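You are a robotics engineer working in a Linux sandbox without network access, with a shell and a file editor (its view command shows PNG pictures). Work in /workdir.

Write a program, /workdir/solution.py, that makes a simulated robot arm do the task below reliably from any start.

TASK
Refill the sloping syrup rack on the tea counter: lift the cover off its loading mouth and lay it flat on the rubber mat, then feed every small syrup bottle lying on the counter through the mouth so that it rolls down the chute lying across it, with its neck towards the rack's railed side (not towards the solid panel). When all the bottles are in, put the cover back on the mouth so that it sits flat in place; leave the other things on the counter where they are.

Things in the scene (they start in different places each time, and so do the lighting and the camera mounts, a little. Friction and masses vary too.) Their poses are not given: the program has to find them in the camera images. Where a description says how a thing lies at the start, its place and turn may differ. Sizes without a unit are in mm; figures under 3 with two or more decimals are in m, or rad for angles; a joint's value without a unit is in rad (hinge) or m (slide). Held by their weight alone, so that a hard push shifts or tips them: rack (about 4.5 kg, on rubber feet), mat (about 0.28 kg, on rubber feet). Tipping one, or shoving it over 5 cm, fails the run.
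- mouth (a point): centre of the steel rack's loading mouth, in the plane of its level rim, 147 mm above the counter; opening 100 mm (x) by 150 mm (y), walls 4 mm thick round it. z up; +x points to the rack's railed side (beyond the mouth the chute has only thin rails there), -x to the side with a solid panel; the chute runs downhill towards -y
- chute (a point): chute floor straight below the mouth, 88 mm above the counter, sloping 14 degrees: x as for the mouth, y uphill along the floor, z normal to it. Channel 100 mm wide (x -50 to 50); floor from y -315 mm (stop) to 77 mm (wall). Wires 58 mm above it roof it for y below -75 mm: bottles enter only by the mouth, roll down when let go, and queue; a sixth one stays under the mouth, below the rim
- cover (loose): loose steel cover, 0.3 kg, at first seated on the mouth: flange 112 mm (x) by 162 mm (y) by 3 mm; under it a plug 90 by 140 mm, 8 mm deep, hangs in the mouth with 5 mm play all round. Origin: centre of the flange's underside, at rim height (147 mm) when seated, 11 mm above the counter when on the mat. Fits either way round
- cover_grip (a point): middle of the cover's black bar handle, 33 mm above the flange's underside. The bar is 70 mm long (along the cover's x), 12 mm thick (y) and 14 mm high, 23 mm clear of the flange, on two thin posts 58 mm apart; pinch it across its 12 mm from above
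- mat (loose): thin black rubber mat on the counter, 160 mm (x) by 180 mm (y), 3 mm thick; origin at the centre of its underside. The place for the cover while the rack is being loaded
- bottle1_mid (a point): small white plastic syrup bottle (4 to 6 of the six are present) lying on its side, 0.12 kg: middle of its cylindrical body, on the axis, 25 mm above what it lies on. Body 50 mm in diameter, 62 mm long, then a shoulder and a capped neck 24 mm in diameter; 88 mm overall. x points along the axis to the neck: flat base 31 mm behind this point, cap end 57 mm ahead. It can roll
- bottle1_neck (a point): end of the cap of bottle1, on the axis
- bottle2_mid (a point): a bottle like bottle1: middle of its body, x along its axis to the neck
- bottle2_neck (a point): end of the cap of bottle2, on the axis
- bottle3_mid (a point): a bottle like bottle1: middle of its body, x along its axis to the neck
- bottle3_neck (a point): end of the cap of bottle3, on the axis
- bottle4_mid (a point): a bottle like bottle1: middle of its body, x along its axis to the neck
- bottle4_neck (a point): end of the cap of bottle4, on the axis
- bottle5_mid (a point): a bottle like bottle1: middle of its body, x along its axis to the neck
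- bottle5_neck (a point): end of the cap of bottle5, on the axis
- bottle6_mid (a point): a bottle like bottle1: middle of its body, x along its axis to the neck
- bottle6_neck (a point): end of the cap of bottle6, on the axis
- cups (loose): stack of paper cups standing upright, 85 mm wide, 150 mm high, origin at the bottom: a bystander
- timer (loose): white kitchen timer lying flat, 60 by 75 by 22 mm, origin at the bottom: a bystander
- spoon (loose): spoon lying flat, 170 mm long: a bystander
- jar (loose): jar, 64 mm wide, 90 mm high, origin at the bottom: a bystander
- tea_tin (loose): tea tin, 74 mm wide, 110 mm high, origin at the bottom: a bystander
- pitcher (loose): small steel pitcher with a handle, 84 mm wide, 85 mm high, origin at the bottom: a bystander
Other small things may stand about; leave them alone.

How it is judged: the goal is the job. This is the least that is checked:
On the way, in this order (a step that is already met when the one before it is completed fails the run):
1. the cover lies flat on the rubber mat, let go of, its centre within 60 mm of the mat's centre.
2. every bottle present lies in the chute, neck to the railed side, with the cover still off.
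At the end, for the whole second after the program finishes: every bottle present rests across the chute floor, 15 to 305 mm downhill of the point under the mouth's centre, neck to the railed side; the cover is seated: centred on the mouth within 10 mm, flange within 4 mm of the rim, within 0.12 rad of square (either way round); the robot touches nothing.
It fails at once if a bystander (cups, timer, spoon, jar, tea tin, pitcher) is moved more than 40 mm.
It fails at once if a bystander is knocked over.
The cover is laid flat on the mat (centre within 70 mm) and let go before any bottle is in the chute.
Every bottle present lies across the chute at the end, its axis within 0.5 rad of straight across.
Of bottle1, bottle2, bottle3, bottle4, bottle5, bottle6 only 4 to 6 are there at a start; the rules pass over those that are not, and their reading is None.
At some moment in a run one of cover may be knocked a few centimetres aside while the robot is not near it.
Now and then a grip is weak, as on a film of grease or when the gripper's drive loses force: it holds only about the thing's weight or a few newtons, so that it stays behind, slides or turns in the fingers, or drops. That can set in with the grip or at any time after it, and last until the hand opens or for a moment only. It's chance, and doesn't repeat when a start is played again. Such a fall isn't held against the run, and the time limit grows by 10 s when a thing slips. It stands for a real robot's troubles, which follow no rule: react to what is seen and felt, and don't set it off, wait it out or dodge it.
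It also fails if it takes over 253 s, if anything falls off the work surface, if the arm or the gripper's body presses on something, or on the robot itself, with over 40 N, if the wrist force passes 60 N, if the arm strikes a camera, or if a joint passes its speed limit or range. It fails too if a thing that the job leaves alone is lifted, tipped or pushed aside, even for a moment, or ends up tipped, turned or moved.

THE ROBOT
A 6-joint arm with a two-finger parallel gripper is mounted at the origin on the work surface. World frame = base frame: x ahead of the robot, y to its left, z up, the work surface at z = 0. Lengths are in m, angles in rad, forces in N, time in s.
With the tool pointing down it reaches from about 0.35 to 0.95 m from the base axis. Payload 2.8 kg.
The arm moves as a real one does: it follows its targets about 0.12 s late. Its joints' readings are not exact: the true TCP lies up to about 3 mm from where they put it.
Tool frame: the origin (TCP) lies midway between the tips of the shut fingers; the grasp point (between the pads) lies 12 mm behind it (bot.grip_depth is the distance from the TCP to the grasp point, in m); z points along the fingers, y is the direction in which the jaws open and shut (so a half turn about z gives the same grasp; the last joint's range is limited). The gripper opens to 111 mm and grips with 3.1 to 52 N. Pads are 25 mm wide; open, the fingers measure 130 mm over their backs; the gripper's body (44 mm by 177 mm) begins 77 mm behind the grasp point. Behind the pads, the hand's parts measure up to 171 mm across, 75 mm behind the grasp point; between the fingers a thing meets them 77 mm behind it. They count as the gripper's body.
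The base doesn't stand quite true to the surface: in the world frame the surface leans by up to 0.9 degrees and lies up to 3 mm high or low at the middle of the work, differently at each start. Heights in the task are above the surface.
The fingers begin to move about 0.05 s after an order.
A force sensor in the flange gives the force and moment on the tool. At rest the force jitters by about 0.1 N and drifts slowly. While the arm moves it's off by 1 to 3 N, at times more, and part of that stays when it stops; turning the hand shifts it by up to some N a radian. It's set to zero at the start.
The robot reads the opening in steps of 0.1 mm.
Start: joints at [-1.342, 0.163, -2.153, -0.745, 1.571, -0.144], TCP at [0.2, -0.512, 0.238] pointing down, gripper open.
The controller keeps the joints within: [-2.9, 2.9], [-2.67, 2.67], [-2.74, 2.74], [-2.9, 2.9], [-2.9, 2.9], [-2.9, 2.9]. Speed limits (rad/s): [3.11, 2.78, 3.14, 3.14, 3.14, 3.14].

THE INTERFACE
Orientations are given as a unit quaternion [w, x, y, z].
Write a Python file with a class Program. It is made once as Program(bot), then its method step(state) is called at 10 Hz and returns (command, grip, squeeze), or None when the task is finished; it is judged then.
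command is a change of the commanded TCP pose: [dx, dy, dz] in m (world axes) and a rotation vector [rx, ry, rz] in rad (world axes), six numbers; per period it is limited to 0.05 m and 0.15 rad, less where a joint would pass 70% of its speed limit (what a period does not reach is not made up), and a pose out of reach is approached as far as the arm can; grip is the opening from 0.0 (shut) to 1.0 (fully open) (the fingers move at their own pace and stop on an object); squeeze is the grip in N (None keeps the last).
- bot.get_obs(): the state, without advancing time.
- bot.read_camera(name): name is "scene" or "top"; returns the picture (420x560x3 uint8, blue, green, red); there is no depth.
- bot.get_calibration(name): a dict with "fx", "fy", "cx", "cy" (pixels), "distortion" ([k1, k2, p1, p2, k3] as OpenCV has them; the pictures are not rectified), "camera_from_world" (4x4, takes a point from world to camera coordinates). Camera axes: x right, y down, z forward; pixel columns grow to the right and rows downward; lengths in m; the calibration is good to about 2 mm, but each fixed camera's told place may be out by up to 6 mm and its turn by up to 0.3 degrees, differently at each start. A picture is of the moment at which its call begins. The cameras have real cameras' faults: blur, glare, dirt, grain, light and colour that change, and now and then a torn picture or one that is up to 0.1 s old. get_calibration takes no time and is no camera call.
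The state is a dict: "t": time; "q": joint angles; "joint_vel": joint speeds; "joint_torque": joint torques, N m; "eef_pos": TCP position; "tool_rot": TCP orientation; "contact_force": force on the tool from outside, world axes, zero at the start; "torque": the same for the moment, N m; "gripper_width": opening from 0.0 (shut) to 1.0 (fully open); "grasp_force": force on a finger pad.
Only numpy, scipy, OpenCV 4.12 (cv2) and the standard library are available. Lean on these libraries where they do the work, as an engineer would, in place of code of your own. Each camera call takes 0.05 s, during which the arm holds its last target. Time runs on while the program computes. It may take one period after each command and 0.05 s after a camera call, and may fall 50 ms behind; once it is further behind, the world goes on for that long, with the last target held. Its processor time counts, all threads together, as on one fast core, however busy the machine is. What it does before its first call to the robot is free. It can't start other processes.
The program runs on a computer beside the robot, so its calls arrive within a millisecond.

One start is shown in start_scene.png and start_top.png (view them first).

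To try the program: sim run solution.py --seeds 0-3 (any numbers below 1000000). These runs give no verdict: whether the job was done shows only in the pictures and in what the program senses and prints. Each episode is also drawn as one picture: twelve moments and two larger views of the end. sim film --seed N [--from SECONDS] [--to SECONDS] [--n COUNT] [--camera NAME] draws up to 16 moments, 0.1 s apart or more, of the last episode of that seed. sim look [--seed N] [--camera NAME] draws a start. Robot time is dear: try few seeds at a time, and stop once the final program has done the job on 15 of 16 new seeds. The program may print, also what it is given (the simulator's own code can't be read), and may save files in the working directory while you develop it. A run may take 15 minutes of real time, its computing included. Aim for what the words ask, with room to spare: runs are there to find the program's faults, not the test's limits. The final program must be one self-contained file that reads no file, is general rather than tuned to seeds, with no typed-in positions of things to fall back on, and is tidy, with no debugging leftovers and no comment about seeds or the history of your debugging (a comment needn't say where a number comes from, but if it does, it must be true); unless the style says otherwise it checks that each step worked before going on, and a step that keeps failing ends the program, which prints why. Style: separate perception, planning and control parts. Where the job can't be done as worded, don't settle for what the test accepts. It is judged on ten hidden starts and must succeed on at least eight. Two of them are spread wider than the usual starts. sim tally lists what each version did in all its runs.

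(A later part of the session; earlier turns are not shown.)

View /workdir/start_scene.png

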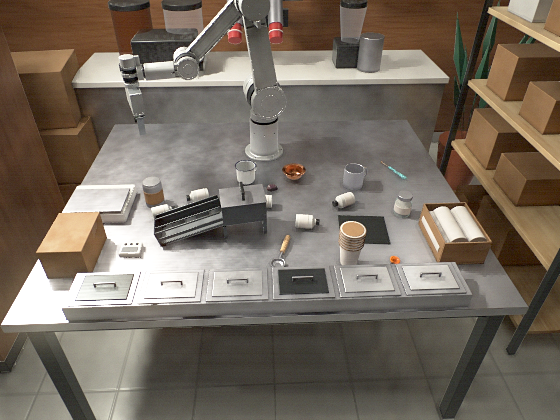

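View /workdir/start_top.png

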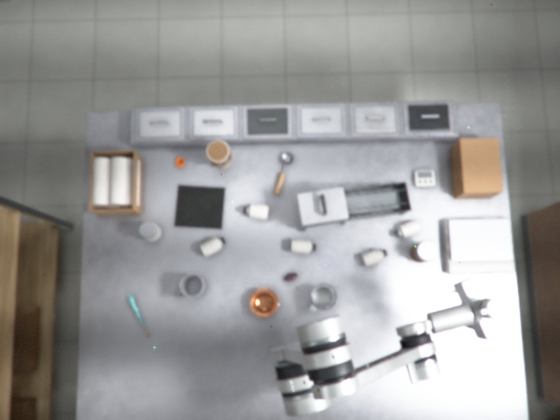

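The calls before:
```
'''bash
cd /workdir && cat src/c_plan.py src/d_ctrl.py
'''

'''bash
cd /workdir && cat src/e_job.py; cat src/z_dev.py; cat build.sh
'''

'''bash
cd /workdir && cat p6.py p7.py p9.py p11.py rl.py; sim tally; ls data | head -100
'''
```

```text
# ----------------------------------------------------------------------------- planning

TRAVEL_Z = 0.19  # of the TCP; a bottle in the hand then clears the rack and every bystander
COVER_TRAVEL_Z = 0.22
CLUTTER_HEIGHT, BULK_HEIGHT = 0.035, 0.092  # assumed for unknown things, thin and bulky
APPROACH = 0.055  # the last part of the way to a grasp, along the fingers
PARK_PLACE = np.array([0.2, -0.5, 0.24])  # beside the work, out of the cameras' way


def hand_rotation(pose):
    """A hand pose is [x, y, z, lean about x, lean about y, yaw]: pointing down, turned, then leant."""
    return Rotation.from_rotvec([pose[3], pose[4], 0]).as_matrix() @ turn(pose[5]) @ np.diag([1, -1, -1])


def hand_pose(position, rotation, near_yaw):
    axis = np.cross(-UP, rotation[:, 2])
    lean = axis / np.sinc(np.arccos(np.clip(-rotation[2, 2], -1, 1)) / np.pi)
    across = Rotation.from_rotvec(-lean).apply(rotation[:, 0])
    return np.r_[position, lean[:2], near_yaw + wrap(np.arctan2(across[1], across[0]) - near_yaw)]


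def azimuth(place):
    return np.arctan2(place[1], place[0])


def upright(position, yaw):
    return np.r_[position, 0, 0, azimuth(position) + wrap(yaw - azimuth(position))]


def shifted(pose, offset):
    return pose + np.r_[offset, 0, 0, 0]


def at_height(pose, z):
    return shifted(pose, UP * (z - pose[2]))


def backed_off(pose, distance):
    return shifted(pose, -distance * hand_rotation(pose)[:, 2])


def reachable(pose):
    """Whether the arm takes the pose within its joint ranges, with the wrist clear of base and clutter."""
    rotation = hand_rotation(pose)
    wrist = pose[:3] - TOOL_LENGTH * rotation[:, 2]
    base = azimuth(wrist) - np.arcsin(min(SIDE_OFFSET / np.hypot(*wrist[:2]), 1))
    link = np.cross(rotation[:, 2], heading(base + np.pi / 2))
    joint = wrist - WRIST_LINK * link / np.linalg.norm(link)
    outward = joint @ heading(base)
    span = np.hypot(outward, joint[2] - SHOULDER_Z)
    elbow_cosine = (span ** 2 - UPPER_ARM ** 2 - FOREARM ** 2) / (2 * UPPER_ARM * FOREARM)
    return np.cos(2.72) < elbow_cosine < np.cos(0.2) and outward > 0.13 and joint[2] > 0.145 \
        and abs(base - pose[5]) < 2.8


def route(start, goal):
    """Waypoints from start to goal that swing round the robot's base, not across it."""
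    points = np.linspace(start, goal, 7)[1:-1]
    radius = np.hypot(points[:, 0], points[:, 1])
    least = min(0.45, np.hypot(*start[:2]), np.hypot(*goal[:2]))
    points[:, :2] *= (np.maximum(radius, least) / radius)[:, None]
    return [*points, goal]


def trajectory(waypoints, speed, turn_rate=1.2):
    """One pose a period along the waypoints, with the corners and the ends rounded off."""
    waypoints = np.array(waypoints)
    steps = np.diff(waypoints, axis=0)
    times = np.maximum(np.linalg.norm(steps[:, :3], axis=1) / speed, np.linalg.norm(steps[:, 3:], axis=1) / turn_rate)
    times = np.r_[0, np.cumsum(times + 1e-6)] / PERIOD
    blend = 1 if speed < 0.05 else 3 if speed < 0.2 else 4
    ticks = np.arange(2 - blend, np.ceil(times[-1]) + blend)
    return np.array([np.convolve(np.interp(ticks, times, column), np.ones(blend) / blend, "valid")
                     for column in waypoints.T]).T


def box_surface(lo, hi, spacing):
    axes = [np.linspace(a, b, int(np.ceil((b - a) / spacing)) + 1) for a, b in zip(lo, hi)]
    points = np.array(list(product(*axes)))
    return points[np.any((points == lo) | (points == hi), axis=1)]


BODY_POINTS = box_surface((*-BODY_HALF, -BODY_BEHIND_TCP - 0.07), (*BODY_HALF, -BODY_BEHIND_TCP), 0.012)
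FINGER_POINTS = box_surface((-FINGER_WIDTH / 2, 0, -BODY_BEHIND_TCP), (FINGER_WIDTH / 2, FINGER_THICKNESS, 0), 0.0125)
BOTTLE_POINTS = revolve([(BOTTLE_BASE, BOTTLE_R), (0, BOTTLE_R), (0.031, BOTTLE_R), (BOTTLE_TIP, 0.012)]).reshape(-1, 3)


def box_distance(points, lo, hi):
    beyond = np.maximum(np.subtract(lo, points), np.subtract(points, hi))
    return np.linalg.norm(np.maximum(beyond, 0), axis=1) + np.minimum(beyond.max(axis=1), 0)


def cylinder_distance(along, across, lo, hi, radius):
    return box_distance(np.c_[along, across], (lo, -radius), (hi, radius))


class Grip(NamedTuple):
    """How the hand holds a bottle."""
    end_to_end: bool
    flipped: bool  # the hand is half a turn round
    roll: float  # lean about the bottle's axis
    pitch: float  # lean along the bottle's axis
    along: float  # of the grasp point, from the middle of the body
    opening: float

    def hand(self, middle, yaw):
        """The hand's pose for a bottle with this middle and yaw."""
        spin = np.pi * self.flipped + np.pi / 2 * self.end_to_end
        lean = Rotation.from_euler("yx", [self.pitch, self.roll]).as_matrix()
        rotation = turn(yaw) @ lean @ turn(spin) @ np.diag([1, -1, -1])
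        past_axis = 0.006 if abs(self.roll) > 0.2 and not self.end_to_end else 0.009
        position = middle + self.along * heading(yaw) + past_axis * rotation[:, 2]
        return hand_pose(position, rotation, azimuth(position))

    @property
    def width(self):
        return BOTTLE_TIP - BOTTLE_BASE if self.end_to_end else 2 * BOTTLE_R

    @property
    def cost(self):
        return (4 * self.roll ** 2 + 3 * self.pitch ** 2 + 0.4 * (abs(self.roll) + abs(self.pitch))
                + 0.05 * self.flipped
                + (0 if self.end_to_end else 25 * abs(self.along - 0.003) + 10 * (0.074 - self.opening)))


def both_ways(*degrees):
    return np.radians([0, *degrees, *np.negative(degrees)])


SIDE_GRIPS = sorted((Grip(False, *g) for g in product((False, True), both_ways(7, 14, 20), both_ways(10, 20, 30),
                                                      (0.003, -0.010, 0.014), (0.074, 0.062))), key=lambda g: g.cost)
END_GRIPS = sorted((Grip(True, flipped, roll, 0, BOTTLE_CENTRE, 0.106)
                    for flipped in (False, True) for roll in both_ways(8, 15, 21, 27)), key=lambda g: g.cost)


class Move(NamedTuple):
    """Take a bottle to the mouth or, where that cannot be done at once, to a better place on the counter."""
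    cost: float
    bottle: np.ndarray
    grip: Grip
    place: np.ndarray = None


class Planner:
    """Knows where everything is, and chooses grasps that keep the hand clear of it."""

    def __init__(self, vision):
        self.vision, self.counter, self.middle = vision, vision.counter, vision.bottle_middle
        self.failed = []  # moves that ran into something or gripped nothing

    def failures_at(self, bottle):
        return sum(apart(move.bottle, bottle) < 0.01 for move in self.failed)

    def on_rack(self, local):
        rack = self.vision.placed_rack()
        return rack.origin + rack.rotation @ local

    def in_rack_frame(self, points):
        rack = self.vision.placed_rack()
        return (points - rack.origin) @ rack.rotation

    def solid_distance(self, points):
        """To the rack, the tall bystanders and the cover where it lies."""
        local = self.in_rack_frame(points)
        sloped = Rotation.from_euler("x", -CHUTE_SLOPE).apply(local - CHUTE_Z * UP)
        half = MOUTH_HALF + WALL + 0.001
        distances = [box_distance(local, (*-half, 0.063), (*half, RIM_Z)),
                     box_distance(np.c_[np.abs(local[:, :2]), local[:, 2]], (*(half - 0.013), -0.1), (*half, 0.07)),
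                     box_distance(sloped, (-half[0], CHUTE_END - WALL, -0.016), (half[0], 0, 0.062))]
        for x, y, radius, height in self.vision.tall_things:
            distances.append(cylinder_distance(points[:, 2] - self.counter.z((x, y)),
                                               np.hypot(points[:, 0] - x, points[:, 1] - y), -0.1, height, radius))
        cover = self.vision.cover
        if cover:
            z = self.counter.z(cover.pose) + MAT_THICKNESS + PLUG_DEPTH
            local = (points - np.r_[cover.pose[:2], z]) @ turn(cover.pose[2])
            distances.append(box_distance(local, (*-FLANGE_HALF, -0.1), (*FLANGE_HALF, FLANGE_THICKNESS)))
            distances.append(box_distance(local, (-0.035, -0.006, 0), (0.035, 0.006, BAR_Z + 0.007)))
        return np.min(distances)

    def bottle_distance(self, points, bottles):
        distances = [1.0]
        for bottle in bottles:
            local = (points - self.middle(bottle)) @ turn(bottle[2])
            across = np.hypot(local[:, 1], local[:, 2])
            distances.append(cylinder_distance(local[:, 0], across, BOTTLE_BASE, 0.035, BOTTLE_R).min())
            distances.append(cylinder_distance(local[:, 0], across, 0, BOTTLE_TIP, 0.012).min())
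        return min(distances)

    def clutter_distance(self, points):
        """To the unknown things, and to shadows that look like them."""
        cells = (points[:, :2] - self.vision.clutter_origin) / Vision.CLUTTER_CELL
        heights = points[:, 2] - self.counter.z(points)
        bulk_height = BULK_HEIGHT if len(self.vision.tall_things) == 2 else TIN_HEIGHT
        return min(np.maximum(map_coordinates(distances, cells.T, order=1, mode="nearest"), heights - top).min()
                   for distances, top in ((self.vision.clutter, CLUTTER_HEIGHT), (self.vision.bulk, bulk_height)))

    def approach(self, hand):
        """The poses on the way down to a grasp."""
        before = backed_off(hand, APPROACH)
        return [at_height(before, TRAVEL_Z), before, hand]

    def risk(self, grip, bottle, others):
        """The price of too little room round the hand on its way to a bottle; infinite where there is none."""
        hand = grip.hand(self.middle(bottle), bottle[2])
        above, before, _ = self.approach(hand)
        if not all(reachable(pose) for pose in (above, before, hand)):
            return np.inf
        rotation = hand_rotation(hand)
        finger = FINGER_POINTS + [0, grip.opening / 2, 0]
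        path = np.array([hand, (hand + before) / 2, before, shifted(before, 0.04 * UP)])[:, None, :3]
        fingers = (np.r_[finger, finger * [1, -1, 1]] @ rotation.T + path).reshape(-1, 3)
        body = (BODY_POINTS @ rotation.T + path).reshape(-1, 3)
        floor = (fingers[:, 2] - self.counter.z(fingers)).min()
        finger_room, body_room = self.solid_distance(fingers), self.solid_distance(body)
        if min(floor, finger_room, body_room) < 0.002:
            return np.inf

        def lack(room, wanted):
            return max(0, 1 - room / wanted)

        return (4 * lack(floor, 0.007) + 4 * lack(finger_room, 0.006) + 5 * lack(body_room, 0.010)
                + 1.0 * lack(self.bottle_distance(fingers, others), 0.005)
                + 3.0 * lack(self.clutter_distance(body), 0.004)
                + 0.2 * lack(self.clutter_distance(fingers), 0.004)
                + sum(0.5 for m in self.failed if apart(m.bottle, bottle) < 0.01 and m.grip[:4] == grip[:4]))

    def in_mouth(self, grip):
        """The hand's pose when its bottle lies on the chute floor, in the middle of the mouth."""
        middle = self.on_rack([-BOTTLE_CENTRE, 0, CHUTE_Z + BOTTLE_R / np.cos(CHUTE_SLOPE)])
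        return grip._replace(roll=0).hand(middle, self.vision.rack[2])

    def best_grip(self, grips, bottle, others, limit):
        best = Move(limit, bottle, None)
        for grip in grips:
            if grip.cost >= best.cost:
                break
            cost = grip.cost + self.risk(grip, bottle, others)
            if cost < best.cost and (grip.end_to_end or reachable(self.in_mouth(grip))):
                best = Move(cost, bottle, grip)
        return best

    def relocation(self, bottle, others, limit):
        """The cheapest way to slide a bottle to a place where it is easy to take."""
        best = Move(limit, bottle, None)
        grips = [(2.0 + g.cost + self.risk(g, bottle, others), g) for g in END_GRIPS + SIDE_GRIPS[:8]]
        for cost, grip in sorted(grips, key=lambda o: o[0])[:4]:
            for distance, direction, twist in product((0.04, 0.08, 0.12), np.arange(8) * np.pi / 4, (0, 0.6, -0.6)):
                total = cost + 2 * distance + 0.3 * abs(twist)
                if total >= best.cost:
                    continue
                place = bottle + np.r_[distance * heading(direction)[:2], twist]
                swept = np.concatenate([BOTTLE_POINTS @ turn(p[2]).T + self.middle(p)
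                                        for p in np.linspace(bottle, place, 5)[1:]])
                if min(self.solid_distance(swept), self.bottle_distance(swept, others)) < 0.004:
                    continue
                total += 0.5 * (self.clutter_distance(swept) < 0.004) + 1.5 * (self.clutter_distance(swept) < 0.001)
                total += self.risk(grip, (bottle + place) / 2, others) + self.risk(grip, place, others)
                if total < best.cost:
                    total += self.best_grip(SIDE_GRIPS[:30], place, others, best.cost).cost
                turned = grip.hand(self.middle(place), place[2])[5] - grip.hand(self.middle(bottle), bottle[2])[5]
                if total < best.cost and abs(turned) < 1:
                    best = Move(total, bottle, grip, place)
        return best

    def next_move(self, bottles):
        """Deals with the easiest bottle first, which makes room for the others. None if none can be taken."""
        def others(bottle):
            return [b for b in bottles if b is not bottle]

        for limit in (0.3, 2.0):
            best = min((self.best_grip(SIDE_GRIPS, b, others(b), limit) for b in bottles), key=lambda m: m.cost)
            if best.grip:
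                return best
        moves = [self.relocation(b, others(b), 8.0) for b in bottles]
        moves += [self.best_grip(SIDE_GRIPS, b, others(b), m.cost) for b, m in zip(bottles, moves)]
        return min((m for m in moves if m.grip), key=lambda m: m.cost, default=None)

    def carry_route(self, start, goal):
        """To the mouth from the side, not along the chute's roof, where a dropped bottle would be hard to get."""
        x, y, _ = self.in_rack_frame(start[:3])
        if y > -0.1:
            return route(start, goal)
        side = 0.115 if x > 0.06 else -0.115
        corners = [(side, y), (side, -0.05)] if abs(x) < 0.115 else [(side, -0.05)]
        points = [start[:2], *(self.on_rack([*c, 0])[:2] for c in corners), goal[:2]]
        way = np.cumsum(np.linalg.norm(np.diff(points, axis=0), axis=1))
        poses = start + np.outer(np.minimum(way / way[-2], 1), goal - start)
        poses[:, :2] = points[1:]
        return list(poses)

    def cover_hand(self, position, cover_yaw):
        """The hand's pose over the bar, the way round that needs the least turning."""
        return upright(position, azimuth(position) + wrap(cover_yaw - azimuth(position), np.pi))

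    def mat_hand(self, held):
        """Where to lay the cover: square on the mat, and shifted a little if the hand needs room."""
        mat, options = self.vision.mat, []
        for shift in product((0, -0.015, 0.015), repeat=2):
            position = np.r_[mat[:2], self.counter.z(mat) + MAT_THICKNESS + PLUG_DEPTH + held]
            hand = self.cover_hand(position + turn(mat[2]) @ [*shift, 0], mat[2])
            options.append((min(self.solid_distance(BODY_POINTS @ hand_rotation(hand).T + hand[:3]), 0.02), hand))
        return max(options, key=lambda o: o[0])[1]


# ----------------------------------------------------------------------------- control

FREE_SPEED, CARRY_SPEED, NEAR_SPEED, FEEL_SPEED = 0.4, 0.25, 0.15, 0.025
LIGHT_SQUEEZE, FIRM_SQUEEZE = 3.1, 25.0


class Contact(NamedTuple):
    place: np.ndarray  # of the TCP
    wrench: np.ndarray

    def lever(self):
        """Where, seen from the TCP, something pushes up from below."""
        force, moment = self.wrench[:3], self.wrench[3:]
        moment = moment + np.cross(SENSOR_BEHIND_TCP * UP, force)
        return np.cross(UP, moment) / max(force[2], 1)


class Arm:
    """Motions of the hand. Each one is a generator that yields one command a period."""

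    def __init__(self, state):
        self.state = state
        self.pose = self.measured(azimuth(state["eef_pos"]))
        self.opening, self.squeeze = MAX_OPENING, LIGHT_SQUEEZE

    def measured(self, near_yaw):
        rotation = Rotation.from_quat(self.state["tool_rot"], scalar_first=True)
        return hand_pose(self.position, rotation.as_matrix(), near_yaw)

    @property
    def position(self):
        return np.array(self.state["eef_pos"])

    @property
    def width(self):
        return self.state["gripper_width"] * MAX_OPENING

    @property
    def wrench(self):
        return np.r_[self.state["contact_force"], self.state["torque"]]

    def holds(self, width):
        return abs(self.width - width) < 0.003

    def send(self, pose):
        change = Rotation.from_matrix(hand_rotation(pose) @ hand_rotation(self.pose).T).as_rotvec()
        command = np.r_[pose[:3] - self.pose[:3], change]
        self.pose = np.array(pose)
        yield command, self.opening / MAX_OPENING, self.squeeze

    def wait(self, seconds):
        """Holds still; returns the mean wrench over the later half of the time."""
        readings = []
        for _ in range(round(seconds / PERIOD)):
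            yield from self.send(self.pose)
            readings.append(self.wrench)
        return np.mean(readings[len(readings) // 2:], axis=0)

    def follow(self, waypoints, speed, holding=None):
        """Runs through the waypoints. Stops and returns False if a held thing of that width is lost."""
        for pose in trajectory([self.pose, *waypoints], speed):
            yield from self.send(pose)
            if holding and not self.holds(holding):
                return False
        return True

    def settle(self):
        """Lets the arm catch up, and makes up for any part of the commands that it dropped."""
        goal = self.pose
        for _ in range(3):
            for _ in range(8):
                yield from self.wait(PERIOD)
                error = self.measured(goal[5]) - goal
                if np.linalg.norm(error[:3]) < 0.004 and np.abs(error[3:]).max() < 0.015:
                    return
            self.pose = goal + error
            yield from self.follow([goal], NEAR_SPEED)
        raise Failure("the arm does not reach its target")

    def feel(self, goal, speed=FEEL_SPEED, limit=3.0):
        """Moves straight to the goal. If something pushes back, stops there and returns the Contact."""
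        zero = yield from self.wait(0.2)
        direction = goal[:3] - self.pose[:3]
        direction = direction / np.linalg.norm(direction)
        for pose in [*trajectory([self.pose, goal], speed), goal, goal]:
            yield from self.send(pose)
            felt = self.wrench - zero
            if -felt[:3] @ direction > limit or np.linalg.norm(felt[:3]) > 2.5 * limit:
                lag = (self.pose[:3] - self.position) @ direction
                yield from self.send(shifted(self.pose, -direction * (lag + 0.001)))
                return Contact(self.position, max(felt, self.wrench - zero, key=lambda w: np.linalg.norm(w[:3])))
        return None

    def fingers(self, opening, squeeze=None):
        """Moves the fingers and waits until they stand still."""
        self.opening, self.squeeze = opening, squeeze or self.squeeze
        yield from self.wait(0.2)
        for _ in range(30):
            before = self.width
            yield from self.wait(PERIOD)
            if abs(self.width - before) < 0.0005:
                break

    def grip(self, width, opening):
        """Grips firmly; a grip that feels weak is taken afresh. False if the thing is not between the fingers."""
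        yield from self.fingers(0, FIRM_SQUEEZE)
        if self.holds(width) and self.state["grasp_force"] < FIRM_SQUEEZE / 2:
            yield from self.fingers(opening)
            yield from self.fingers(0)
        return self.holds(width)

    def pinch(self, thickness):
        """Closes lightly on a thing that may lie off centre. Returns its middle, or None if it is not there."""
        zero = yield from self.wait(0.2)
        yield from self.fingers(0, LIGHT_SQUEEZE)
        force = (yield from self.wait(0.2))[:3] - zero[:3]
        if self.width < thickness - 0.002:
            return None
        jaws = hand_rotation(self.pose)[:, 1]
        return self.position + jaws * np.sign(force @ jaws) * max(self.width - thickness, 0) / 2
```

```text
# ----------------------------------------------------------------------------- job

ATTEMPTS = 5
COVER_OPENING = WALL_OPENING = 0.06


class Job:
    """The steps of the task, each checked by sight or touch before the next begins."""

    def __init__(self, bot, arm):
        self.arm, self.vision = arm, Vision(bot)
        self.planner = None
        self.cover_place = None  # where the cover was last seen or left
        self.total = self.fed = self.lost = 0  # bottles: seen in all, let go on the chute floor, slipped

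    def say(self, text):
        print(f"{self.arm.state['t']:5.1f} s  {text}")

    def run(self):
        yield from self.survey()
        yield from self.open_rack()
        yield from self.load_bottles()
        yield from self.close_rack()
        self.say(f"done: {self.total} bottles are in the rack and the cover is seated")

    # Looking

    def survey(self):
        vision = self.vision
        for _ in range(ATTEMPTS):
            vision.look()
            if vision.find_rack() and vision.find_mat():
                break
            yield from self.arm.wait(0.5)
        else:
            raise Failure("the rack or the mat cannot be found")
        vision.find_tall_things()
        vision.find_bottles()
        vision.find_clutter()
        self.planner, self.cover_place = Planner(vision), vision.rack
        yield from self.arm.wait(PERIOD)
        self.say(f"found the rack, the mat and {len(vision.bottles)} bottles")

    def travel(self, goal):
        """With an empty hand: up, across, and stop above the work."""
        up = at_height(self.arm.pose, max(self.arm.pose[2], TRAVEL_Z))
        yield from self.arm.follow([up, *route(up, goal)], FREE_SPEED)

    def stand_back_and_look(self):
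        if apart(self.arm.pose, PARK_PLACE) > 0.02:
            yield from self.travel(upright(PARK_PLACE, np.clip(self.arm.pose[5], -1.2, 0.2)))
        yield from self.arm.wait(0.2)
        self.vision.look()

    def locate_cover(self):
        """Looks near the cover's last place first, then further afield."""
        for radius in (0.09, 0.09, 0.17, 0.3):
            cover = self.vision.find_cover(self.cover_place, radius)
            if cover:
                self.cover_place = cover.pose
                return cover
            yield from self.stand_back_and_look()
        raise Failure("the cover cannot be found")

    # The cover

    def touch_flange(self, lowest):
        """With the open fingers beside the bar: the height of the flange's underside, or None."""
        contact = yield from self.arm.feel(at_height(self.arm.pose, lowest), speed=0.018)
        return contact.place[2] - FLANGE_THICKNESS if contact else None

    def leave_cover(self):
        yield from self.arm.fingers(COVER_OPENING)
        yield from self.arm.follow([shifted(self.arm.pose, 0.06 * UP)], NEAR_SPEED)

    def take_cover(self, cover):
        """Grips the bar and lifts the cover. Returns the TCP's height above the flange's underside, or None."""
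        arm, vision = self.arm, self.vision
        hand = self.planner.cover_hand(cover.bar, cover.pose[2])
        arm.opening = COVER_OPENING
        yield from self.travel(at_height(hand, COVER_TRAVEL_Z))
        yield from arm.follow([at_height(hand, min(cover.bar[2] + 0.022, COVER_TRAVEL_Z))], CARRY_SPEED)
        yield from arm.settle()
        underside = yield from self.touch_flange(cover.z - 0.015)
        if underside is not None and underside < cover.z + 0.022:
            if self.is_seated(cover) and not vision.counter.is_felt:
                vision.counter.add(vision.rack, underside - RIM_Z, 0.0004)
            yield from arm.follow([at_height(hand, underside + BAR_Z - GRIP_DEPTH - 0.003)], 0.08)
            for _ in range(3):
                bar = yield from arm.pinch(BAR_WIDTH)
                if bar is None or arm.holds(BAR_WIDTH):
                    break
                yield from arm.follow([np.r_[bar[:2], arm.pose[2:]]], 0.04)
            if (yield from arm.grip(BAR_WIDTH, 0.025)):
                held, vision.cover = arm.position[2] - underside, None
                if (yield from arm.follow([shifted(arm.pose, 0.02 * UP)], 0.06, BAR_WIDTH)) \
                        and (yield from arm.follow([at_height(arm.pose, COVER_TRAVEL_Z)], CARRY_SPEED, BAR_WIDTH)):
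                    return held
        self.say("the cover was not gripped or stayed behind")
        yield from self.leave_cover()
        return None

    def carry_cover(self, goal, clearance):
        """Carries the cover to a little above the goal. False if it was lost on the way."""
        arm = self.arm
        waypoints = route(arm.pose, at_height(goal, COVER_TRAVEL_Z))
        arrived = (yield from arm.follow(waypoints, CARRY_SPEED, BAR_WIDTH)) \
            and (yield from arm.follow([shifted(goal, clearance * UP)], NEAR_SPEED, BAR_WIDTH))
        self.cover_place = arm.position
        yield from arm.settle()
        if not arrived:
            self.say("the cover slipped out of the fingers")
            yield from self.leave_cover()
        return arrived

    def lay_cover_on_mat(self, held):
        """Returns the height of the counter under the mat as felt through the cover, or None."""
        hand = self.planner.mat_hand(held)
        if not (yield from self.carry_cover(hand, 0.03)):
            return None
        contact = yield from self.arm.feel(shifted(hand, -0.016 * UP), speed=0.02, limit=2.5)
        kept = self.arm.holds(BAR_WIDTH)
        yield from self.leave_cover()
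        return contact.place[2] - held - PLUG_DEPTH - MAT_THICKNESS if contact and kept else None

    def lies_flat(self, cover):
        return cover.tilt < 0.13 and cover.z - self.vision.counter.z(cover.pose) < 0.024

    def is_seated(self, cover):
        rack = self.vision.rack
        height = cover.z - self.vision.counter.z(rack)
        return apart(cover.pose, rack) < 0.0095 and abs(wrap(cover.pose[2] - rack[2], np.pi)) < 0.1 \
            and abs(height - RIM_Z) < 0.01

    def open_rack(self):
        vision, measured = self.vision, False
        for _ in range(ATTEMPTS + 1):
            cover = yield from self.locate_cover()
            if self.lies_flat(cover) and apart(cover.pose, vision.mat) < 0.04:
                vision.cover = cover
                break
            held = yield from self.take_cover(cover)
            z = None if held is None else (yield from self.lay_cover_on_mat(held))
            if z is not None and not measured:
                if abs(z - vision.counter.z(vision.mat)) < 0.011:
                    vision.counter.add(vision.mat, z, 0.0015)
                yield from self.measure_mouth()
                measured = True
            yield from self.stand_back_and_look()
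        else:
            raise Failure("the cover cannot be laid on the mat")
        if not measured:
            yield from self.measure_mouth()
            yield from self.stand_back_and_look()
            vision.cover = yield from self.locate_cover()
        self.say("the cover lies on the mat")

    def seat_cover(self, held):
        """Lowers the plug into the mouth, stepping away from any wall that it lands on.

        Returns whether the flange, once let go, is felt at the height of the rim.
        """
        arm, rim = self.arm, self.planner.on_rack(RIM_Z * UP)
        hand = self.planner.cover_hand(rim + held * UP, self.vision.rack[2])
        if not (yield from self.carry_cover(hand, 0.022)):
            return False
        seat = hand[2]
        for _ in range(3):
            contact = yield from arm.feel(at_height(hand, seat - 0.008), speed=0.015, limit=5.0)
            if contact is None or contact.place[2] < seat + 0.006 or not arm.holds(BAR_WIDTH):
                break
            self.say("the cover's plug landed on the rim")
            lever = contact.lever()
            hand = shifted(hand, -0.005 * lever / np.linalg.norm(lever))
            clear = contact.place[2] + 0.006
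            yield from arm.follow([at_height(arm.pose, clear), at_height(hand, clear)], 0.03)
        yield from arm.fingers(COVER_OPENING)
        underside = yield from self.touch_flange(rim[2] - 0.006)
        yield from self.leave_cover()
        return underside is not None and abs(underside - rim[2]) < 0.0022

    def close_rack(self):
        felt_seated = False
        for attempt in range(ATTEMPTS + 2):
            cover = yield from self.locate_cover()
            if felt_seated and self.is_seated(cover):
                return
            if attempt:
                self.say("the cover is not seated yet")
            on_mouth = apart(cover.pose, self.vision.rack) < 0.02 and cover.tilt < 0.15 and attempt % 2
            held = yield from self.take_cover(cover)
            felt_seated = False
            if held is not None and (self.lies_flat(cover) or on_mouth):
                felt_seated = yield from self.seat_cover(held)
            elif held is not None:
                yield from self.lay_cover_on_mat(held)
            yield from self.stand_back_and_look()
        raise Failure("the cover cannot be seated")

    # The mouth

    def pinch_wall(self, rack, local, jaws_yaw):
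        """Finds the middle of the wall near a point of the rim. Both are in the frame of the given rack pose."""
        arm = self.arm
        rim = np.r_[rack[:2], self.vision.counter.z(rack) + RIM_Z] + turn(rack[2]) @ [*local, 0]
        hand = upright(rim + 0.012 * UP, rack[2] + jaws_yaw)
        above = shifted(hand, 0.012 * UP)
        arm.opening = WALL_OPENING
        if apart(arm.pose, rack) > 0.15:
            yield from self.travel(at_height(hand, TRAVEL_Z))
        yield from arm.follow([at_height(arm.pose, max(arm.pose[2], above[2])), above, hand], NEAR_SPEED)
        yield from arm.settle()
        blocked = yield from arm.feel(at_height(hand, rim[2] - 0.012), speed=0.03)
        wall = None if blocked else (yield from arm.pinch(WALL))
        yield from arm.fingers(WALL_OPENING)
        return None if wall is None else (wall - np.r_[rack[:2], 0]) @ turn(rack[2])

    def measure_mouth(self):
        """One pinch of the uphill wall and two of a side wall give the rack's true pose."""
        wall_x, wall_y = MOUTH_HALF + WALL / 2
        for offset in (0, -0.012, 0.012):
            rack = self.vision.rack + (offset, 0, 0)
            end = yield from self.pinch_wall(rack, (0, wall_y), 0)
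            if end is None:
                continue
            rack[:2] += (end[1] - wall_y) * heading(rack[2] + np.pi / 2)[:2]
            quarter = np.copysign(np.pi / 2, azimuth(rack) - rack[2] - 0.15)
            upper = yield from self.pinch_wall(rack, (wall_x, 0.048), quarter)
            lower = yield from self.pinch_wall(rack, (wall_x, -0.048), quarter)
            if upper is None or lower is None:
                continue
            twist = (lower[0] - upper[0]) / (upper[1] - lower[1])
            if abs(twist) < 0.06:
                rack += np.r_[((upper[0] + lower[0]) / 2 - wall_x) * heading(rack[2])[:2], twist]
                self.say(f"the mouth is {1000 * apart(rack, self.vision.rack):.0f} mm from where it was seen")
                self.vision.set_rack(rack)
                yield from self.arm.follow([at_height(self.arm.pose, TRAVEL_Z)], NEAR_SPEED)
                return
        raise Failure("the walls of the mouth cannot be felt")

    # The bottles

    def take_bottle(self, move):
        """Grips a bottle. Returns the way down to it, or None."""
        arm, planner = self.arm, self.planner
        above, before, hand = way = planner.approach(move.grip.hand(planner.middle(move.bottle), move.bottle[2]))
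        arm.opening = move.grip.opening
        yield from self.travel(above)
        yield from arm.follow([before], CARRY_SPEED)
        yield from arm.settle()
        contact = yield from arm.feel(hand, speed=0.03)
        if contact and np.linalg.norm(contact.place - hand[:3]) > 0.005:
            self.say("the hand met something on its way to a bottle")
        else:
            if contact:
                yield from arm.follow([backed_off(arm.pose, 0.002)], FEEL_SPEED)
            if (yield from arm.grip(move.grip.width, move.grip.opening)):
                return way
            self.say("the fingers did not close on a bottle")
        planner.failed.append(move)
        yield from self.let_go(move, way)
        return None

    def let_go(self, move, way):
        """Opens the hand and backs out by the way it came."""
        above, before, _ = way
        yield from self.arm.fingers(move.grip.opening)
        yield from self.arm.follow([before, above] if self.arm.pose[2] < before[2] else [above], NEAR_SPEED)

    def relocate(self, move):
        arm, planner = self.arm, self.planner
        self.say("moving a bottle to where the hand has room")
        if (yield from self.take_bottle(move)) is None:
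            return
        way = planner.approach(move.grip.hand(planner.middle(move.place), move.place[2]))
        lift = 0.012 * UP
        if (yield from arm.follow([shifted(arm.pose, lift), shifted(way[-1], lift)], 0.08, move.grip.width)):
            yield from arm.feel(shifted(way[-1], -0.004 * UP), speed=0.02)
        else:
            self.say("the bottle slipped out of the fingers")
            self.lost += 1
            way = planner.approach(arm.pose)
        yield from self.let_go(move, way)

    def lay_back(self, move, way):
        """Puts a badly held bottle down where it was taken from."""
        arm, (above, before, grasp) = self.arm, way
        self.say("laying the bottle back")
        self.lost += 1
        if apart(arm.pose, above) > 0.02:
            start = at_height(arm.pose, TRAVEL_Z + 0.03)
            back = [*self.planner.carry_route(above, start)[-2::-1], above]
            yield from arm.follow([start, *(at_height(pose, start[2]) for pose in back)], CARRY_SPEED)
        if arm.pose[2] > before[2]:
            yield from arm.follow([before], NEAR_SPEED)
        yield from arm.feel(backed_off(grasp, -0.003))
        yield from self.let_go(move, way)

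    def lower_into_mouth(self, hand):
        """Lowers the held bottle to the chute floor, stepping along its axis if an end lands on the rim.

        Returns by how much it touched down higher than expected, or None if it does not go in.
        """
        arm, axis = self.arm, heading(self.vision.rack[2])
        base_on_rim = RIM_Z - CHUTE_Z
        cap_on_rim = base_on_rim - (BOTTLE_R - 0.012)
        way_out = 0
        for step in (0.006, 0.012, -0.006, -0.012, None):
            contact = yield from arm.feel(at_height(arm.pose, hand[2] - 0.008), speed=0.028)
            high = contact.place[2] - hand[2] if contact else -0.008
            if high < 0.010 or arm.width < 0.02:
                return high
            self.say(f"the bottle landed on something, {1000 * high:.0f} mm above the chute floor")
            if step is None or high < cap_on_rim - 0.012 or not arm.holds(2 * BOTTLE_R):
                return None
            way_out = way_out or (1 if high > (base_on_rim + cap_on_rim) / 2 else -1)
            retry = at_height(shifted(hand, way_out * step * axis), hand[2] + base_on_rim + 0.009)
            yield from arm.follow([at_height(arm.pose, retry[2]), retry], 0.06)

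    def feed(self, move):
        arm, planner, width = self.arm, self.planner, move.grip.width
        way = yield from self.take_bottle(move)
        if way is None:
            return
        above, before, _ = way
        hand = planner.in_mouth(move.grip)
        waypoints = [above, *planner.carry_route(above, at_height(hand, TRAVEL_Z))]
        if not ((yield from arm.follow([before], NEAR_SPEED, width))
                and (yield from arm.follow(waypoints, CARRY_SPEED, width))):
            self.say("the bottle slipped")
            yield from arm.wait(0.6)
            if arm.width > 0.008:
                yield from self.lay_back(move, way)
            else:
                self.lost += 1
                if arm.pose[2] < TRAVEL_Z - 0.02:
                    yield from self.let_go(move, way)
            return
        yield from arm.settle()
        self.vision.neck_in_hand(planner.on_rack([-BOTTLE_CENTRE, 0, CHUTE_Z + BOTTLE_R / np.cos(CHUTE_SLOPE)]) + arm.position - hand[:3], self.vision.rack[2])
        high = yield from self.lower_into_mouth(hand)
        if high is None:
            yield from self.lay_back(move, way)
            return
        if not arm.holds(width):
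            self.say("the bottle slipped at the mouth")
            self.lost += 1
        else:
            self.fed += 1
            if abs(high) < 0.005:
                self.vision.counter.add(move.bottle, self.vision.counter.z(move.bottle) - high, 0.002)
        yield from arm.fingers(0.062)
        yield from arm.follow([backed_off(arm.pose, 0.07)], 0.1)

    def take_stock(self, thorough):
        """Brings the cover, the bottles on the counter and the queue up to date. Returns the number in the chute."""
        vision = self.vision
        if not vision.cover_is_unmoved():
            vision.cover = vision.find_cover(self.cover_place, 0.12) or vision.cover
            self.cover_place = vision.cover.pose
        vision.track_bottles()
        for again in (False, True, True):
            if again:
                yield from self.arm.wait(0.5)
                vision.look()
            queued, _ = vision.read_chute()
            if thorough or not vision.bottles or queued + len(vision.bottles) != self.total:
                vision.find_bottles()
            if queued + len(vision.bottles) >= max(self.total, FEWEST_BOTTLES):
                break
        self.total = min(max(self.total, queued + len(vision.bottles)), MOST_BOTTLES)
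        return queued

    def load_bottles(self):
        vision, planner = self.vision, self.planner
        vision.remember_empty_chute()
        queued = yield from self.take_stock(thorough=True)
        while True:
            bottles = [b for b in vision.bottles if planner.failures_at(b) < 3]
            if not bottles or queued == MOST_BOTTLES:
                break
            if self.lost > ATTEMPTS or len(planner.failed) > 2 * ATTEMPTS:
                raise Failure("the bottles keep getting away")
            move = planner.next_move(bottles)
            if move is None:
                raise Failure("no safe grasp reaches the remaining bottles")
            yield from (self.feed(move) if move.place is None else self.relocate(move))
            yield from self.stand_back_and_look()
            queued = yield from self.take_stock(thorough=False)
            self.say(f"{queued} in the chute, {len(vision.bottles)} on the counter")
        if vision.bottles and queued < MOST_BOTTLES:
            raise Failure("a bottle on the counter cannot be gripped")
        loaded = max(queued, self.fed)
        if loaded < FEWEST_BOTTLES or (self.lost and loaded < self.total):
            raise Failure("a bottle is neither in the chute nor to be seen on the counter")
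        if queued < loaded:
            self.say(f"warning: {loaded} bottles were let go on the chute floor, but only {queued} are seen queuing")
        if vision.read_chute()[1]:
            self.say("warning: a bottle in the chute seems to lie the wrong way round, out of reach")
        self.total = loaded


class Program:
    def __init__(self, bot):
        self.arm = Arm(bot.get_obs())
        self.job = Job(bot, self.arm)
        self.commands = self.job.run()

    def step(self, state):
        self.arm.state = state
        try:
            return next(self.commands, None)
        except Failure as failure:
            self.job.say(f"giving up: {failure}")
            return None


import pickle as _pk
np.set_printoptions(precision=4,suppress=True,linewidth=200)
_P=Program
class Program(_P):
    def __init__(s,bot):
        super().__init__(bot)
        s.d={'cal_top':bot.get_calibration('top'),'cal_scene':bot.get_calibration('scene'),'looks':[],'log':[],'ev':[]}
        s.name='%04d'%(int(abs(s.d['cal_top']['camera_from_world'][0][3])*1e6)%10000); print('id',s.name)
        v=s.job.vision
        def wrapf(o,n,show=True):
            f=getattr(o,n)
            def g(*a,**k):
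                r=f(*a,**k); s.d['ev'].append((s.arm.state['t'],n,repr(a),repr(r)))
                if n=='look': s.d['looks'].append(dict(t=s.arm.state['t'],top=v.top.colour.astype('uint8'),scene=v.scene.colour.astype('uint8'),pos=(v.top.position,v.scene.position),rack=v.rack,plane=None if v.counter is None else (v.counter.middle,v.counter.plane),slant=v.slant)); s.save()
                if n=='set_rack': s.d.setdefault('racks',[]).append((a[0].copy(),v.counter.z(a[0])))
                if show: print('      ',n,a if r is None else (r.pose,round(float(r.z),4),round(float(r.tilt),3)))
                return r
            setattr(o,n,g)
        wrapf(v,'look',False); wrapf(v,'find_cover'); wrapf(v,'set_rack')
        rc=v.read_chute
        def read_chute():
            r=rc(); b=v.chute_brightness(); print('       chute',r,((b-v.empty_chute)/v.empty_chute)[:,1].round(2),((b-v.empty_chute)@[1,0,-1]).round(2)); return r
        v.read_chute=read_chute
        nh=v.neck_in_hand
        def neck(m,y):
            r=nh(m,y); s.d.setdefault('held',[]).append((m,y,v.held_view.colour.astype('uint8'),v.scene.position)); return r
        v.neck_in_hand=neck
        nm=Planner.next_move
        def next_move(p,B):
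            m=nm(p,B)
            if m: print('       move %.2f'%m.cost,m.bottle,np.array(m.grip,float).round(3),m.place)
            return m
        Planner.next_move=next_move
        f=s.arm.feel
        def feel(goal,*a,**k):
            r=yield from f(goal,*a,**k)
            if r: print('       feel t=%.1f'%s.arm.state['t'],(r.place-goal[:3])*1000,r.wrench[:3].round(1),'lever',(r.lever()[:2]*1000).round())
            return r
        s.arm.feel=feel
    def save(s): _pk.dump(s.d,open('/workdir/data/r_%s.pkl'%s.name,'wb'))
    def step(s,st):
        s.d['log'].append((st,s.arm.pose.copy(),s.arm.opening,''))
        c=super().step(st)
        if c is None: s.save()
        return c
cat src/a_head.py src/b_perc.py src/c_plan.py src/d_ctrl.py src/e_job.py > solution.py
cat solution.py src/z_dev.py > dev.py
```

```text
from p1 import *
from multiprocessing import Pool
class Bot:
    def __init__(s,f,pre=''): s.d=pickle.load(open(f,'rb')); s.i=0; s.pre=pre
    def get_calibration(s,n): return s.d['cal_'+n]
    def read_camera(s,n): s.i+=1; return s.d[s.pre+n][s.i%5]
def one(k):
    v=Vision(Bot(f'data/s{k}.pkl')); T=[time.process_time()]
    v.look(); T.append(time.process_time()); assert v.find_rack(); T.append(time.process_time()); m=v.find_mat(); tall=v.find_tall_things(); T.append(time.process_time())
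    B=v.find_bottles([]); T.append(time.process_time()); B2=v.track_bottles(B); T.append(time.process_time()); c=v.find_cover(v.rack,.05); T.append(time.process_time())
    cl=v.find_clutter([(v.placed_rack(),5),(level(MAT,m,0),5)]+[(level(BOTTLE,b,.025),6) for b in B]); T.append(time.process_time())
    xs,ys=np.arange(.2,.88,.004),np.arange(-.62,.62,.004)
    im=cv2.resize(v.top.colour.astype('uint8'),None,fx=2,fy=2,interpolation=cv2.INTER_CUBIC)
    P=lambda p:tuple((v.top.project(np.array(p))*2+.5).astype(int))
    for i,j in np.argwhere(cl==0): u=P([xs[i],ys[j],.03]); im[u[1],u[0]]=(255,255,0)
    for b in B: cv2.line(im,P([*b[:2],.025]),P(np.r_[b[:2],.025]+heading(b[2])*.057),(0,0,255),2)
    for x,y,r,h in tall: cv2.circle(im,P([x,y,h]),int(r*1160),(0,255,0))
    cv2.circle(im,P([*m[:2],0]),4,(0,255,0))
    return f'{k} {len(B)} {len(B2)} {len(tall)} {np.diff(T).round(2)} '+(f'{c.pose-v.rack} {c.z:.3f} {c.tilt:.3f}' if c else 'none'),im[280:680,260:920]
if __name__=='__main__':
  r=Pool(4).map(one,range(int(sys.argv[1]),int(sys.argv[2])))
  for a,_ in r: print(a)
  cv2.imwrite('data/g.png',tile([b for _,b in r][:15],3))
from p6 import *
exec(open('solution.py').read())
np.set_printoptions(precision=3,suppress=True,linewidth=200)
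def one(k):
    v=Vision(Bot(f'data/s{k}.pkl')); v.look(); assert v.find_rack(); assert v.find_mat(); v.find_tall_things(); t=time.process_time(); v.find_bottles(); B=v.bottles; o=f'{k} {len(B)} {len(v.tall_things)} {time.process_time()-t:.1f}'
    v.find_clutter(); P=Planner(v); c=v.find_cover(v.rack,.06); o+=f' cover {c.pose-v.rack} {c.z:.3f} {c.tilt:.3f}\n' if c else 'NO COVER\n'
    v.cover=Cover(v.mat,.011,0,None)
    for i in range(9):
        if not B: break
        t=time.process_time(); mv=P.next_move(B)
        if mv is None: o+=f'   NONE {B}\n'; break
        if mv.cost>0.25: o+=f'   {mv.cost:.2f} {mv.bottle} {P.in_rack_frame(P.middle(mv.bottle))[:2]} {np.array(mv.grip,float)} {mv.place} {time.process_time()-t:.2f}\n'
        B=[b for b in B if b is not mv.bottle]+([mv.place] if mv.place is not None else [])
    return o
print(''.join(Pool(4).map(one,range(int(sys.argv[1]),int(sys.argv[2])))))
from p6 import *
exec(open('solution.py').read())
np.set_printoptions(precision=3,suppress=True,linewidth=200)
def one(k):
    v=Vision(Bot(f'data/s{k}.pkl')); v.look(); assert v.find_rack(),k; assert v.find_mat(),k; v.find_tall_things(); v.find_bottles(); B=v.bottles; o=f'{k} n={len(B)} tall={len(v.tall_things)} {v.rack} '
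    v.find_clutter(); P=Planner(v); c=v.find_cover(v.rack,.09); o+=f' cover {c.pose-v.rack} {c.z:.3f} {c.tilt:.3f}\n' if c else 'NO COVER\n'
    im=cv2.resize(v.top.colour.astype('uint8'),None,fx=2,fy=2,interpolation=cv2.INTER_CUBIC)
    Q=lambda p:tuple((v.top.project(np.array(p))*2+.5).astype(int))
    for b in B:
        cv2.line(im,Q([*b[:2],.025]),Q(np.r_[b[:2],.025]+heading(b[2])*.057),(0,0,255),2)
        f=v.fit_bottle_from_above(b); g=fit_bottle(v.scene,b,.025,v.slant,v.backdrop(),v.scene.silhouette(v.placed_rack(RACK),2)|v.behind_tall_things())
        if f is None or f.score<.86 or (g and g.score<.5): o+=f'      weak {b} {f and round(f.score,2)} {g and round(g.score,2)} {f and np.array(list(f.mix.values()))}\n'
    for x,y,r,h in v.tall_things: cv2.circle(im,Q([x,y,h]),int(r*580),(0,255,0))
    cv2.circle(im,Q([*v.mat[:2],0]),4,(0,255,0)); cv2.putText(im,str(k),(270,665),0,.7,(0,255,255))
    v.cover=Cover(v.mat,.011,0,None)
    for i in range(9):
        if not B: break
        t=time.process_time(); mv=P.next_move(B)
        if mv is None: o+=f'   NONE {B}\n'; break
        if mv.cost>0.4: o+=f'   {mv.cost:.2f} {mv.bottle} {P.in_rack_frame(P.middle(mv.bottle))[:2]} {np.array(mv.grip,float)} {mv.place} {time.process_time()-t:.2f}\n'
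        B=[b for b in B if b is not mv.bottle]+([mv.place] if mv.place is not None else [])
    return o,im[290:680,260:900]
r=Pool(4).map(one,eval(sys.argv[1]))
print(''.join(a for a,_ in r))
for i in range(0,len(r),15): cv2.imwrite(f'data/g{i//15}.png',tile([b for _,b in r][i:i+15],3))
from p6 import *
exec(open('solution.py').read())
np.set_printoptions(precision=2,suppress=True,linewidth=200)
def one(k):
    v=Vision(Bot(f'data/s{k}.pkl')); v.look(); assert v.find_rack(),k; assert v.find_mat(),k; v.find_tall_things(); t=time.process_time(); v.find_bottles(); t=time.process_time()-t
    c=v.find_cover(v.rack,.09)
    o=f'{k} n={len(v.bottles)} tall={len(v.tall_things)} {t:.1f}s {np.array(sorted(f[0] for f in v.last))} {v.last and apart(max(v.last,key=lambda f:f[0])[1].pose,v.rack):.3f}\n'
    for g,op in v.seen:
        if op and (.62<op[0][1]<.85 or (op[0][1]>.7 and len(op)>1 and op[0][0]-op[1][0]<.1 and abs(wrap(op[0][2][2]-op[1][2][2]))>1)):
            o+='     '+' | '.join(f'{r:.2f} {s:.2f} {p} top {a.score:.2f} sc {f.score if f else -1:.2f} {np.array(list(a.mix.values()))}' for r,s,p,a,f in op)+'\n'
    return o
print(''.join(Pool(4).map(one,range(46))))
import pickle,time,sys
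exec(open('solution.py').read())
from p1 import tile
np.set_printoptions(precision=4,suppress=True,linewidth=200)
class B0:
    def __init__(s,d): s.d=d
    def get_calibration(s,n): return s.d['cal_'+n]
def vis(d,i):
    L=d['looks'][i]; v=Vision(B0(d))
    for c,n,p in zip((v.top,v.scene),('top','scene'),L['pos']): c.colour=L[n].astype('f')+.5; c.grey=c.colour.mean(2); c.position=p
    v.rack=L['rack']; v.slant=L['slant']
    if L['plane']: v.counter=Counter(L['plane'][0]); v.counter.plane=L['plane'][1]
    return v
def run(n): return pickle.load(open(f'data/r_{n}.pkl','rb'))
def crop(c,p,w=40,h=40,Z=5):
    u=c.project(np.array(p)).astype(int); return cv2.resize(c.colour[u[1]-h:u[1]+h,u[0]-w:u[0]+w].astype('uint8'),None,fx=Z,fy=Z,interpolation=cv2.INTER_CUBIC)
version 1, grab.py: 16 runs, on seeds 0-15; peak wrist force 0 N, highest fall 0 mm, largest shift of a thing to be left alone 0 mm
version 2, t1.py: 1 runs, on seeds 2; peak wrist force 1 N, highest fall 0 mm, largest shift of a thing to be left alone 0 mm
version 3, t2.py: 2 runs, on seeds 0-1; peak wrist force 60 N, highest fall 0 mm, largest shift of a thing to be left alone 0 mm
version 4, dev.py: 1 runs, on seeds 0; peak wrist force 33 N, highest fall 0 mm, largest shift of a thing to be left alone 0 mm
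version 5, dev.py: 2 runs, on seeds 0-1; peak wrist force 33 N, highest fall 2 mm, largest shift of a thing to be left alone 0 mm
version 6, grab.py: 30 runs, on seeds 100-129; peak wrist force 0 N, highest fall 0 mm, largest shift of a thing to be left alone 0 mm
The program as it stands hasn't run.
B.pkl
g.png
g0.png
g1.png
g2.png
mA.png
mB.png
r_7470.pkl
r_9618.pkl
racks.pkl
s0.pkl
s1.pkl
s10.pkl
s11.pkl
s12.pkl
s13.pkl
s14.pkl
s15.pkl
s16.pkl
s17.pkl
s18.pkl
s19.pkl
s2.pkl
s20.pkl
s21.pkl
s22.pkl
s23.pkl
s24.pkl
s25.pkl
s26.pkl
s27.pkl
s28.pkl
s29.pkl
s3.pkl
s30.pkl
s31.pkl
s32.pkl
s33.pkl
s34.pkl
s35.pkl
s36.pkl
s37.pkl
s38.pkl
s39.pkl
s4.pkl
s40.pkl
s41.pkl
s42.pkl
s43.pkl
s44.pkl
s45.pkl
s5.pkl
s6.pkl
s7.pkl
s8.pkl
s9.pkl
t1.pkl
t2_0.pkl
v0.png
v1.png
v10.png
v11.png
v12.png
v13.png
v14.png
v15.png
v2.png
v3.png
v4.png
v5.png
v6.png
v7.png
v8.png
v9.png
```

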